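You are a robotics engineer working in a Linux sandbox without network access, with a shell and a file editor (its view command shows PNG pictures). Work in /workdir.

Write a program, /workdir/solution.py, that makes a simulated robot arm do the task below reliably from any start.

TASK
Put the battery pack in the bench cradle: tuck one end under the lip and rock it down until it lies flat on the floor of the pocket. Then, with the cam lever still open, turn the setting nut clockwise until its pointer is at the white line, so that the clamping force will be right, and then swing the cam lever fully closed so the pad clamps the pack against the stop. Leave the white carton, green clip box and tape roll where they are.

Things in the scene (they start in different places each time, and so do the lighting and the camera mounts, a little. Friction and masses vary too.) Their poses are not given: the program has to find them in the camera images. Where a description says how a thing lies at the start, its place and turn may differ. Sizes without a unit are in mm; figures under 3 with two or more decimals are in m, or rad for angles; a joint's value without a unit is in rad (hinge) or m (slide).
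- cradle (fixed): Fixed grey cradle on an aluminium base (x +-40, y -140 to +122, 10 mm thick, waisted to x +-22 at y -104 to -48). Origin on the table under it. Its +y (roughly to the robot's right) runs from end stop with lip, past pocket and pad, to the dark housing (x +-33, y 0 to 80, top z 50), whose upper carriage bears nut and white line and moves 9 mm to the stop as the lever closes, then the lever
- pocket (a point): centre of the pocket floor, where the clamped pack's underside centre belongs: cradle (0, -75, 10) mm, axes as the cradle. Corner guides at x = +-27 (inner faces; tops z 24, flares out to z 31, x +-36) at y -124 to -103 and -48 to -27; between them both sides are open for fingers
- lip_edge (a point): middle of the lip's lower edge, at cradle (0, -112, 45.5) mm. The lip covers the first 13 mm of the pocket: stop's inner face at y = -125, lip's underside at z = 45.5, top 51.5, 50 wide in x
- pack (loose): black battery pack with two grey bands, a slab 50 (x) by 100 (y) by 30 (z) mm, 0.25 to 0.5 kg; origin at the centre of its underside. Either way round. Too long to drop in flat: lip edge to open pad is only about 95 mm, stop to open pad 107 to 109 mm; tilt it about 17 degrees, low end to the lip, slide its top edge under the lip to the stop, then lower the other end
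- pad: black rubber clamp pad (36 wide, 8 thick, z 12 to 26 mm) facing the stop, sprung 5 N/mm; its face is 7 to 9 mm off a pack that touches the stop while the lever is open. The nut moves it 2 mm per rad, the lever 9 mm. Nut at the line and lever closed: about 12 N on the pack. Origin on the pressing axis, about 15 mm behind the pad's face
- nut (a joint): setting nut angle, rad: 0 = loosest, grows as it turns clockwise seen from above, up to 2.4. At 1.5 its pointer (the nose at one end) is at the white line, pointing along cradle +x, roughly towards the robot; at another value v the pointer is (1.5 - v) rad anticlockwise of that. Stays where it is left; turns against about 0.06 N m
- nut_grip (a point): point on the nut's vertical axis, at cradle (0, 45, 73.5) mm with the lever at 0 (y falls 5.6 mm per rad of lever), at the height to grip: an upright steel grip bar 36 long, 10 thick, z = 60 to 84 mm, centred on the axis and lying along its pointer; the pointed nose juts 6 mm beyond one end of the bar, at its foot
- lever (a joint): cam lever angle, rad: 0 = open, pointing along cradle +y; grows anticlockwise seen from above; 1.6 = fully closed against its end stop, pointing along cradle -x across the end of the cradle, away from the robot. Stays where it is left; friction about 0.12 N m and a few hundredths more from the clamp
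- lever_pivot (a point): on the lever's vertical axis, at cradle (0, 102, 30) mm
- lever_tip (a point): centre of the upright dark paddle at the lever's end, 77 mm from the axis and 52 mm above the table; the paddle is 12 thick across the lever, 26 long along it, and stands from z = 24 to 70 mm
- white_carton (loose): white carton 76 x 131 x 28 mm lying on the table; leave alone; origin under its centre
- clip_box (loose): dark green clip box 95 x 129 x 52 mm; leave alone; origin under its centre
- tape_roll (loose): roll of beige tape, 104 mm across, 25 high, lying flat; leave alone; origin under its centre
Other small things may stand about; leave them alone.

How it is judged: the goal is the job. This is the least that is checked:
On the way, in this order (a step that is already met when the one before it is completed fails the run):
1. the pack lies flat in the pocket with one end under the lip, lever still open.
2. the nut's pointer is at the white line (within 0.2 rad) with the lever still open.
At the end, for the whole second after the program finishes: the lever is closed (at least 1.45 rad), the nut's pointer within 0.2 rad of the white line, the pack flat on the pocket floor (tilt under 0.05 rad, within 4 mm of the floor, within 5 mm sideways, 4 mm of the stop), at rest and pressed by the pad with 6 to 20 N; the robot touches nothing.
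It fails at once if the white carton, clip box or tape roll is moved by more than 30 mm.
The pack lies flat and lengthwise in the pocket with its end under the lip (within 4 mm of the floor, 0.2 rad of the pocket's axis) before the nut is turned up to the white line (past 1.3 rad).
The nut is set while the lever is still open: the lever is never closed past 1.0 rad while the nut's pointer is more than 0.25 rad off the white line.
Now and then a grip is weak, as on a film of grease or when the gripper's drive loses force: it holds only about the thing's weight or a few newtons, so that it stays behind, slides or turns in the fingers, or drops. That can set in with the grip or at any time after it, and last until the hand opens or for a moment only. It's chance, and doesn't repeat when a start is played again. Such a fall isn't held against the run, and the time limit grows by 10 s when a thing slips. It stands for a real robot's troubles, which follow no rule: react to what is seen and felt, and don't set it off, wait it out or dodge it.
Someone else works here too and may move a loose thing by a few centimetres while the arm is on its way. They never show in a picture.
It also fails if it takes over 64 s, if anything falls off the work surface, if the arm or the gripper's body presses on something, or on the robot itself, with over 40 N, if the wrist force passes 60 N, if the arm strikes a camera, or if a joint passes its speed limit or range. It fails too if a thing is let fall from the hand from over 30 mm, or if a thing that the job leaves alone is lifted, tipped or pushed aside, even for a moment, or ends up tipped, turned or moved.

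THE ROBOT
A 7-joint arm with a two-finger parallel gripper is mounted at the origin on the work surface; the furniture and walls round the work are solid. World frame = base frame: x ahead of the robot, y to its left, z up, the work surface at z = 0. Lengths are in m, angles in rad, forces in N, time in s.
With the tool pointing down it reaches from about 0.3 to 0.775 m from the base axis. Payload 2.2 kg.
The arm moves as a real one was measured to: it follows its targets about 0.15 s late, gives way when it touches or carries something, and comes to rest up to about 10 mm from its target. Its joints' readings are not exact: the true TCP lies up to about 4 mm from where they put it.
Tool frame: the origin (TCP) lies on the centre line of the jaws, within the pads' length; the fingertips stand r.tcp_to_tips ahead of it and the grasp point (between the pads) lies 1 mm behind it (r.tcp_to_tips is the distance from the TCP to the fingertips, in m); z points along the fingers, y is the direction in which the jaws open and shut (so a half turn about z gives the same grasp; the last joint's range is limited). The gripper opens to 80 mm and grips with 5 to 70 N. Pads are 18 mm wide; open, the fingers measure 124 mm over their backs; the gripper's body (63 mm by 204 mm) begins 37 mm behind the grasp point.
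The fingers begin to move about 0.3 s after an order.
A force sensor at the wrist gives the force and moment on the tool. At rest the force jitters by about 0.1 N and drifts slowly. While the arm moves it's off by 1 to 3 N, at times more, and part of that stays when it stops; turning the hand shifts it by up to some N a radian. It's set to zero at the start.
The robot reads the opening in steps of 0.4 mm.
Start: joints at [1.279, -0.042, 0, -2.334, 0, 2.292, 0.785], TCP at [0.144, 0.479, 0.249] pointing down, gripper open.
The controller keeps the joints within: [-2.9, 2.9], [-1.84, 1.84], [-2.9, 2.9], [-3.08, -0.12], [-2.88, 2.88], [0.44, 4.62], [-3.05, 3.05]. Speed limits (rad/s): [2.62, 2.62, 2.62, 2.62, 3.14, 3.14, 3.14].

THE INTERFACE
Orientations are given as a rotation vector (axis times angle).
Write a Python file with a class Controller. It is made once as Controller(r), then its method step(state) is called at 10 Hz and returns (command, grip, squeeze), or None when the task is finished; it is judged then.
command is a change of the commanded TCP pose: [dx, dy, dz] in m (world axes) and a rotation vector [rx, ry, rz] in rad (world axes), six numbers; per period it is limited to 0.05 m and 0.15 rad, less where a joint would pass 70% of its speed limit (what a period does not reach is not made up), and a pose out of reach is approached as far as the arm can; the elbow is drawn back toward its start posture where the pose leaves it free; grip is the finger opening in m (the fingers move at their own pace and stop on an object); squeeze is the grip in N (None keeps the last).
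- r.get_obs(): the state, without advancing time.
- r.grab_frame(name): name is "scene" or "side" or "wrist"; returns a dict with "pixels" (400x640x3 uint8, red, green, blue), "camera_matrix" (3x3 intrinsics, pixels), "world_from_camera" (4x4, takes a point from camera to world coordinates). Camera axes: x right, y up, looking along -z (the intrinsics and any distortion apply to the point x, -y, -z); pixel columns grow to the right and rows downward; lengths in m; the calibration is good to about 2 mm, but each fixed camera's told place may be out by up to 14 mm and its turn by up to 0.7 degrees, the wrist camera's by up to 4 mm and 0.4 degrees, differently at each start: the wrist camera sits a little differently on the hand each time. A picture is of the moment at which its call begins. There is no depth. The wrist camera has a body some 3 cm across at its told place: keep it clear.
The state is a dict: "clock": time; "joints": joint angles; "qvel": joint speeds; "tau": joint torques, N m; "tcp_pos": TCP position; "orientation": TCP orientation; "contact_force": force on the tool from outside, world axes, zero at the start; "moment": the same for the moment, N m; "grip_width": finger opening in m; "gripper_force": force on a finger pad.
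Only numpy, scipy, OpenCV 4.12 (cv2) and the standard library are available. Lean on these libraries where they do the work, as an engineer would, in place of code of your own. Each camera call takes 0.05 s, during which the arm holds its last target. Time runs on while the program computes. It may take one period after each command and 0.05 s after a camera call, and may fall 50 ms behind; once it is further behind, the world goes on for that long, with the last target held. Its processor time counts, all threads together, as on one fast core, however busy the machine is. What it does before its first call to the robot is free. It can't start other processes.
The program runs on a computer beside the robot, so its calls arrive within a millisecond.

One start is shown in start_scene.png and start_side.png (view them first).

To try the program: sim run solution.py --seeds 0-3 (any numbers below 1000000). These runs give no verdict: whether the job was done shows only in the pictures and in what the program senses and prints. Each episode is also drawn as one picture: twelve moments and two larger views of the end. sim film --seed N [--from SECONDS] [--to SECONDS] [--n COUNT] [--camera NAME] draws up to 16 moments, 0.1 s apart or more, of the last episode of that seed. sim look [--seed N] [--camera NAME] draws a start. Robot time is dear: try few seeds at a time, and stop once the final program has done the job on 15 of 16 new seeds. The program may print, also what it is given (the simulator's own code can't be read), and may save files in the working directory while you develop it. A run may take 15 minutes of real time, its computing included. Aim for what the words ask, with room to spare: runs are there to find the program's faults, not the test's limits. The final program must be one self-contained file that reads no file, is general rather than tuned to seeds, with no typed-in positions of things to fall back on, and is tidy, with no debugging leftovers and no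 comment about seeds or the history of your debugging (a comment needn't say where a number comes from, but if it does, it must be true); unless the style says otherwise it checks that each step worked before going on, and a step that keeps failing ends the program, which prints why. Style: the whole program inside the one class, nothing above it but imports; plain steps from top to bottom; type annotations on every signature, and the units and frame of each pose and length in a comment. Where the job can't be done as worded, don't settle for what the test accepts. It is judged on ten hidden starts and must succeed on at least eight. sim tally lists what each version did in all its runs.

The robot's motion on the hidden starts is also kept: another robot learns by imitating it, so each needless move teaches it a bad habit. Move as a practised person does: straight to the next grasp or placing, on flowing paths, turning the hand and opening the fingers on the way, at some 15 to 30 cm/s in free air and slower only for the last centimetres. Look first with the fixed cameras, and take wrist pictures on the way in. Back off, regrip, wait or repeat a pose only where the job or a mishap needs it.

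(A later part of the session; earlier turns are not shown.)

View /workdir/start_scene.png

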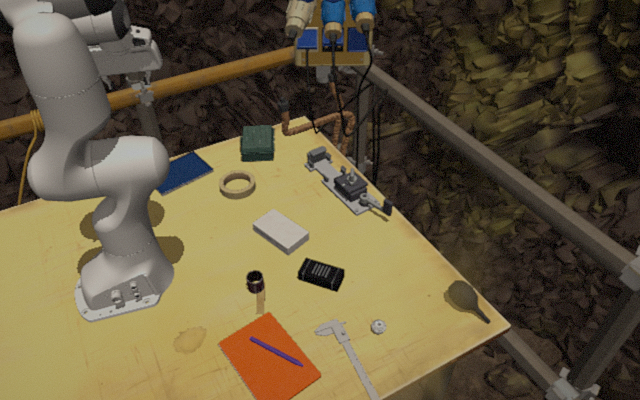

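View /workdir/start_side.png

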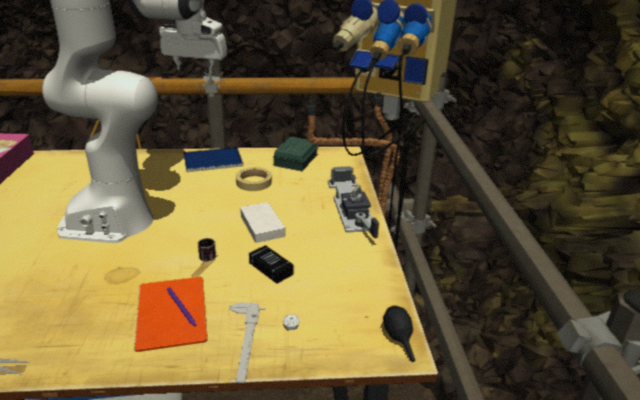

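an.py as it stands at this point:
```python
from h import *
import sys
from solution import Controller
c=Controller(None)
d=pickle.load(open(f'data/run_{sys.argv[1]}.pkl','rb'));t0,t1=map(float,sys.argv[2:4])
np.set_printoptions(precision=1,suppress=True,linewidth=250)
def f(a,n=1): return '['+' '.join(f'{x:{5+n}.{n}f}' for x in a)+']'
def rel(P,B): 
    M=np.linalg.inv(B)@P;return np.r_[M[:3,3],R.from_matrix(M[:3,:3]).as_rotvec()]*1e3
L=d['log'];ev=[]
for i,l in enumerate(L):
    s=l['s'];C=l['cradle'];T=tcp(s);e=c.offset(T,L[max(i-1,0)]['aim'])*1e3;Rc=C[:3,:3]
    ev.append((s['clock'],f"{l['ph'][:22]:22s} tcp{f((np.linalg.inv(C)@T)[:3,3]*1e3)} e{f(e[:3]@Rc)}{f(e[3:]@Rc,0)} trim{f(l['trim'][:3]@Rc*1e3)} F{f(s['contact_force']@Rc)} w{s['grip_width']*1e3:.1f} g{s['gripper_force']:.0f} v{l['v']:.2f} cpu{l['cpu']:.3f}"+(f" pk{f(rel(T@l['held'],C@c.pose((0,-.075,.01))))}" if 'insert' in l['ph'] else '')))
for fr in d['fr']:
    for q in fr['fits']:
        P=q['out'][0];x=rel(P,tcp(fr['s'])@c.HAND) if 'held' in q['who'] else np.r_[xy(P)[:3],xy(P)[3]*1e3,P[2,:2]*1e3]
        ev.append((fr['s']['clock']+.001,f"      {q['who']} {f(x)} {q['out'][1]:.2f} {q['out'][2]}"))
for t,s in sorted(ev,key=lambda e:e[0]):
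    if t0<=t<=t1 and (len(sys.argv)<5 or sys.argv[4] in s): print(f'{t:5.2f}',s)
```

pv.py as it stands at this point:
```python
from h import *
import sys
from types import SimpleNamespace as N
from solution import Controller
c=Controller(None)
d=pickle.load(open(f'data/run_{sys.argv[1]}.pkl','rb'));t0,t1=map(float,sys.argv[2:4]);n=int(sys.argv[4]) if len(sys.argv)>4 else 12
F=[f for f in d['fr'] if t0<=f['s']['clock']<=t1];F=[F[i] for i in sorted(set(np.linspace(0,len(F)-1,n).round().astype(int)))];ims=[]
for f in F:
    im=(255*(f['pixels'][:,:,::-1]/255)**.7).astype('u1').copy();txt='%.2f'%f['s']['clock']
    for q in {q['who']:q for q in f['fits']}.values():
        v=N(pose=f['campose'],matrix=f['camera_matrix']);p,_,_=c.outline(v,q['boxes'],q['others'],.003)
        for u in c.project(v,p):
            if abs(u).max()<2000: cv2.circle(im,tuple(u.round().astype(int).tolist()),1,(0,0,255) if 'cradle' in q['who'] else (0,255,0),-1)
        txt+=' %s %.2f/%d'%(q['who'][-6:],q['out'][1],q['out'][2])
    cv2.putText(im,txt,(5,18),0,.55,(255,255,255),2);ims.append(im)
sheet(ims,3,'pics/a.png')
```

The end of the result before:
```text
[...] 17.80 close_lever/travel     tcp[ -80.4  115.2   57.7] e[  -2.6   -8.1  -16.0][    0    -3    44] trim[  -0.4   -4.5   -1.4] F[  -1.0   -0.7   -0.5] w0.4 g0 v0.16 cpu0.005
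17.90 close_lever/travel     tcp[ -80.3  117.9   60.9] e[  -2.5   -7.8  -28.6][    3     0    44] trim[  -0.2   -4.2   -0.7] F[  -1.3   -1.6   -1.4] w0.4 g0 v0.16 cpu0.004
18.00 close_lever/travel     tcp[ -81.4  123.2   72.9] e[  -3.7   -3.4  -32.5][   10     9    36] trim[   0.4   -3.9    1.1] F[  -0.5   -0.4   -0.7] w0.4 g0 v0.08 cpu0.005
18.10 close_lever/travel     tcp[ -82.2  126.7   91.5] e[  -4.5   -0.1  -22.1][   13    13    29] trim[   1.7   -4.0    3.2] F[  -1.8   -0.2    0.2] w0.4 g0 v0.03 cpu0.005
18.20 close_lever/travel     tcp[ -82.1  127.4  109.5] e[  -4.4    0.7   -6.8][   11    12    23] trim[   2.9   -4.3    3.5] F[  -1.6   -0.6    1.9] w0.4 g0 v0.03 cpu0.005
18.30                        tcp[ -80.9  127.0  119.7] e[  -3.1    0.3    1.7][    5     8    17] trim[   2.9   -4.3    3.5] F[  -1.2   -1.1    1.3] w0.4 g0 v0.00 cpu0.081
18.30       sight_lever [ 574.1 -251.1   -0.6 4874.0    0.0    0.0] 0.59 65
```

```bash
cd /workdir; python3 an.py 16741 6.4 10.1 | cut -c1-260; python3 pv.py 16741 6 19 15
```

View /workdir/pics/a.png

View /workdir/pics/film_29_1.png

```text
 6.40 insert_pack/travel     tcp[ 100.4   71.4  112.2] e[  13.0   37.2   -6.2][  -51   -12   175] trim[   0.2    3.0    3.3] F[  -1.3   -3.2   -3.0] w49.5 g60 v0.27 cpu0.064 pk[ 102.0  142.2   83.3  -10.1  -14.0  266.2]
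 6.40       sight_held [   0.3   -4.2  -18.9    0.6   -9.0   -1.0] 0.98 79
 6.40       sight_cradle [ 557.4 -152.7   -0.8 3325.0    0.0    0.0] 0.99 123
 6.55 insert_pack/travel     tcp[  84.6   37.4  113.5] e[  19.7   33.3   -3.6][  -82   -19   132] trim[   0.3    2.8    3.5] F[  -0.3   -3.1   -2.5] w49.5 g60 v0.24 cpu0.044 pk[  85.7  108.5   84.5   15.9  -18.8  151.8]
 6.55       sight_held [   0.3   -4.2  -18.9    0.6   -9.3   -1.2] 0.98 79
 6.55       sight_cradle [ 557.3 -152.9   -1.2 3325.0    0.0    0.0] 0.96 109
 6.70 insert_pack/travel     tcp[  65.1    5.7  113.3] e[  24.4   23.4   -1.7][ -114   -23    66] trim[   0.3    2.7    3.7] F[   1.9    1.0   -2.9] w49.5 g60 v0.20 cpu0.044 pk[  65.9   77.8   84.2   66.5  -20.5   71.7]
 6.70       sight_held [   0.3   -4.2  -18.9    0.9   -9.5   -1.6] 0.98 79
 6.70       sight_cradle [ 557.1 -153.1   -0.7 3322.0    0.0    0.0] 0.99 95
 6.85 insert_pack/travel     tcp[  45.4  -20.8  115.9] e[  26.0   13.4    4.2][ -120   -18    26] trim[  -0.1    3.0    3.5] F[  -1.4   -2.5   -4.2] w49.5 g60 v0.16 cpu0.043 pk[  46.0   52.7   86.6  139.4  -16.9   32.7]
 6.85       sight_held [   0.3   -4.2  -18.9    1.0   -9.8   -0.7] 0.88 71
 6.85       sight_cradle [ 556.8 -153.4   -0.1 3320.0    0.0    0.0] 0.89 87
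 7.00 insert_pack/travel     tcp[  29.8  -39.7  115.5] e[  26.1    6.0   11.5][ -106   -14    10] trim[  -1.4    3.7    3.0] F[  -0.1   -1.7   -3.1] w49.5 g60 v0.12 cpu0.043 pk[  30.2   35.2   86.1  214.9  -12.8   12.5]
 7.00       sight_held [   0.3   -4.2  -18.9    1.2  -10.2   -0.2] 0.91 74
 7.00       sight_cradle [ 556.7 -153.0    0.4 3320.0    0.0    0.0] 0.98 88
 7.15 insert_pack/travel     tcp[  16.2  -51.1  108.7] e[  16.3   -2.1   20.4][  -63   -12    -3] trim[  -3.5    4.6    2.1] F[  -1.2   -4.0   -2.4] w49.5 g60 v0.09 cpu0.061 pk[  16.5   25.1   79.4  280.3  -12.9    0.4]
 7.15       sight_held [   0.3   -4.2  -18.9    1.5  -10.5   -0.1] 0.90 73
 7.15       sight_cradle [ 556.7 -152.8    0.7 3319.0    0.0    0.0] 0.95 76
 7.30 insert_pack/travel     tcp[   9.4  -54.7   94.8] e[   9.3   -4.8   18.8][  -26   -14   -11] trim[  -5.4    5.6    1.0] F[  -0.5   -0.4   -4.3] w49.5 g60 v0.07 cpu0.068 pk[   9.8   22.3   65.5  321.1  -16.4  -10.9]
 7.30       sight_held [   0.3   -4.2  -18.9    0.8  -10.8    0.1] 0.93 75
 7.30       sight_cradle [ 557.1 -153.2   -0.1 3321.0    0.0    0.0] 0.90 71
 7.45 insert_pack/travel     tcp[   7.6  -51.2   78.0] e[   7.6   -1.5   13.3][   -9   -17   -19] trim[  -7.1    5.9    0.5] F[  -1.0   -0.7   -2.8] w49.5 g60 v0.06 cpu0.070 pk[   8.1   26.0   48.7  339.0  -19.8  -17.2]
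 7.45       sight_held [   0.3   -4.3  -18.9   -0.0  -11.0   -0.5] 0.85 69
 7.45       sight_cradle [ 557.2 -153.2    0.0 3322.0    0.0    0.0] 0.88 60
 7.60 insert_pack/travel     tcp[   5.2  -48.8   65.8] e[   5.3    1.2    9.7][   -0   -16   -19] trim[  -8.4    5.7    0.2] F[  -0.5   -0.8   -4.0] w49.5 g60 v0.04 cpu0.059 pk[   5.7   28.6   36.7  349.5  -19.4  -18.5]
 7.60       sight_held [   0.3   -4.3  -18.8   -0.2  -11.0   -2.3] 0.93 75
 7.60       sight_cradle [ 557.2 -153.2    0.1 3322.0    0.0    0.0] 0.89 47
 7.75 insert_pack/hold       tcp[   2.8  -47.6   57.3] e[   2.9    2.6    7.1][    7   -13   -18] trim[  -9.2    4.9   -0.2] F[  -0.0    0.0   -2.7] w49.5 g60 v0.00 cpu0.050 pk[   3.2   31.2   29.4  371.6  -15.9  -16.0]
 7.75       sight_held [   0.4   -2.7  -18.1   14.3  -11.0   -2.6] 0.81 64
 7.75       sight_cradle [ 557.2 -153.3    0.2 3322.0    0.0    0.0] 0.83 34
 7.90 insert_pack/hold       tcp[   1.3  -46.8   51.1] e[   1.4    3.3    1.0][   12   -12   -15] trim[  -9.6    3.9   -0.5] F[  -0.3   -0.9   -3.6] w49.5 g60 v0.00 cpu0.040 pk[   1.7   32.1   23.2  376.8  -14.8  -13.0]
 7.90       sight_held [   0.4   -4.0  -18.6    8.5  -11.0   -2.2] 0.47 38
 7.90       sight_cradle [ 557.2 -153.2    0.3 3322.0    0.0    0.0] 0.79 30
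 8.05 insert_pack/hold       tcp[  -0.6  -47.2   48.9] e[  -0.5    2.9   -1.1][   14    -9   -11] trim[  -9.5    3.0   -0.2] F[  -0.4   -1.5   -3.9] w49.5 g60 v0.00 cpu0.046 pk[  -0.2   31.7   21.0  378.8  -11.1   -9.2]
 8.05       sight_held [   0.3   -2.8  -18.6    5.3  -10.9   -2.5] 0.41 32
 8.05       sight_cradle [ 557.2 -153.2    0.4 3322.0    0.0    0.0] 0.77 30
 8.20 insert_pack/hold       tcp[  -1.8  -48.0   49.0] e[  -1.8    2.2   -1.1][   13    -6    -7] trim[  -9.0    2.4    0.2] F[  -1.0   -1.4   -3.6] w49.5 g60 v0.00 cpu0.046 pk[  -1.5   31.0   21.1  378.1   -6.7   -6.2]
 8.20       sight_held [   0.3   -2.2  -18.6    3.5  -10.9   -3.0] 0.44 35
 8.20       sight_cradle [ 557.2 -153.2    0.4 3322.0    0.0    0.0] 0.72 29
 8.35 insert_pack/hold       tcp[  -2.0  -48.5   48.8] e[  -1.9    1.8   -1.3][   13    -5    -5] trim[  -8.4    1.8    0.5] F[  -0.4   -0.9   -3.4] w49.5 g60 v0.00 cpu0.048 pk[  -1.7   30.5   20.9  377.8   -6.1   -4.6]
 8.35       sight_held [   0.3   -1.8  -18.6    3.0  -10.9   -2.9] 0.43 33
 8.35       sight_cradle [ 557.3 -153.3    0.3 3322.0    0.0    0.0] 0.77 34
 8.50 insert_pack/travel     tcp[  -2.2  -48.9   48.5] e[  -2.2    1.4   -1.6][   12    -4    -4] trim[  -7.8    1.5    1.0] F[  -0.9   -1.0   -3.3] w49.5 g60 v0.04 cpu0.006 pk[  -2.0   30.0   20.6  376.5   -4.9   -3.3]
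 8.60 insert_pack/travel     tcp[  -2.3  -49.0   48.1] e[  -2.3    3.7   -0.4][   26    -3    -4] trim[  -7.2    1.2    1.5] F[  -0.3   -1.3   -3.4] w49.5 g60 v0.04 cpu0.004 pk[  -2.1   29.9   20.3  375.0   -3.8   -3.2]
 8.70 insert_pack/travel     tcp[  -2.4  -50.2   46.8] e[  -2.2    5.0   -0.3][   35    -2    -4] trim[  -6.6    0.8    2.1] F[  -0.5   -0.8   -3.6] w49.5 g60 v0.04 cpu0.004 pk[  -2.1   28.6   18.9  369.5   -2.7   -3.6]
 8.80 insert_pack/travel     tcp[  -2.7  -51.6   45.4] e[  -2.6    6.2   -0.3][   41     1    -5] trim[  -5.9    0.1    2.9] F[   0.6    0.2    2.2] w49.5 g60 v0.04 cpu0.004 pk[  -2.5   27.1   17.5  360.5    0.5   -5.5]
 8.90 insert_pack/travel     tcp[  -2.9  -52.5   45.0] e[  -2.7    7.9    0.5][   44     4    -8] trim[  -5.2   -1.0    3.2] F[   0.0    0.5    0.3] w49.5 g60 v0.04 cpu0.004 pk[  -2.8   25.9   17.0  349.4    3.0   -8.9]
 9.00 insert_pack/travel     tcp[  -2.9  -53.2   44.6] e[  -2.8    9.9    1.0][   46     6    -9] trim[  -4.4   -2.5    3.4] F[  -0.7    3.2   -0.0] w49.5 g60 v0.04 cpu0.004 pk[  -2.8   25.0   16.6  338.3    4.8   -9.7]
 9.10 insert_pack/travel     tcp[  -2.8  -53.5   44.1] e[  -2.6   12.3    1.2][   49     7   -10] trim[  -3.7   -4.4    3.6] F[  -0.2    5.4    0.5] w49.5 g60 v0.03 cpu0.006 pk[  -2.7   24.6   16.1  328.3    6.0  -10.9]
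 9.20 insert_pack/travel     tcp[  -2.5  -55.6   43.2] e[  -2.3   12.4    0.9][   50     7    -8] trim[  -2.8   -6.6    4.2] F[   2.3    2.6    4.6] w49.5 g60 v0.03 cpu0.004 pk[  -2.4   22.2   15.2  316.5    6.3   -8.9]
 9.30 insert_pack/travel     tcp[  -2.1  -61.9   42.7] e[  -2.0    7.7    1.2][   51     8    -3] trim[  -2.2   -8.0    4.3] F[   0.5    0.6    1.1] w49.5 g60 v0.03 cpu0.005 pk[  -2.1   15.7   14.6  301.3    7.3   -4.0]
 9.40 insert_pack/hold       tcp[  -2.2  -69.6   41.8] e[  -2.1    0.6    1.3][   52     9    -0] trim[  -1.8   -4.8    4.5] F[  -2.3   22.7   -2.0] w49.5 g60 v0.00 cpu0.002 pk[  -2.2    7.6   13.7  284.4    9.0   -1.4]
 9.50 insert_pack/hold       tcp[  -1.8  -69.4   41.3] e[  -1.7    0.9    0.7][   40    10    -3] trim[  -1.3   -4.9    4.4] F[  -2.1    3.0   -0.9] w49.5 g60 v0.00 cpu0.002 pk[  -1.8    7.7   13.1  272.1    9.6   -4.4]
 9.60 insert_pack/open_finge tcp[  -1.6  -69.4   41.2] e[  -1.4    1.1    0.2][   28    11    -4] trim[  -0.9   -5.2    4.3] F[  -1.4    0.7   -0.7] w49.5 g60 v0.00 cpu0.051 pk[  -1.6    7.5   13.0  260.7   10.5   -5.3]
 9.60       sight_held [   0.4   -2.7  -18.4   14.9  -11.0   -2.8] 0.19 15
 9.60       sight_cradle [ 557.3 -153.4   -0.2 3322.0    0.0    0.0] 0.94 87
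 9.75 insert_pack/open_finge tcp[  -1.5  -69.4   40.9] e[  -1.2    1.0   -0.1][   22    12    -4] trim[  -0.5   -5.5    4.4] F[  -1.5    1.8   -0.8] w49.5 g60 v0.00 cpu0.002 pk[  -1.5    7.3   12.7  254.4   11.0   -4.9]
 9.85 insert_pack/open_finge tcp[  -1.4  -69.5   40.8] e[  -1.2    1.0   -0.2][   18    12    -3] trim[  -0.2   -5.8    4.4] F[  -1.7    2.2   -1.0] w49.5 g60 v0.00 cpu0.001 pk[  -1.4    7.2   12.6  250.9   11.2   -4.3]
 9.95 insert_pack/open_finge tcp[  -1.3  -69.5   40.5] e[  -1.0    1.0   -0.5][   13    12    -2] trim[   0.1   -6.1    4.6] F[  -1.6    2.1   -1.7] w49.5 g60 v0.00 cpu0.001 pk[  -1.3    7.1   12.3  245.2   11.5   -3.3]
10.05 set_nut/travel         tcp[  -1.5  -70.8   40.5] e[  -1.3   -0.3   -0.5][    8    12     0] trim[   0.4   -6.0    4.7] F[  -1.3   -0.8    0.8] w55.9 g0 v0.07 cpu0.005
```

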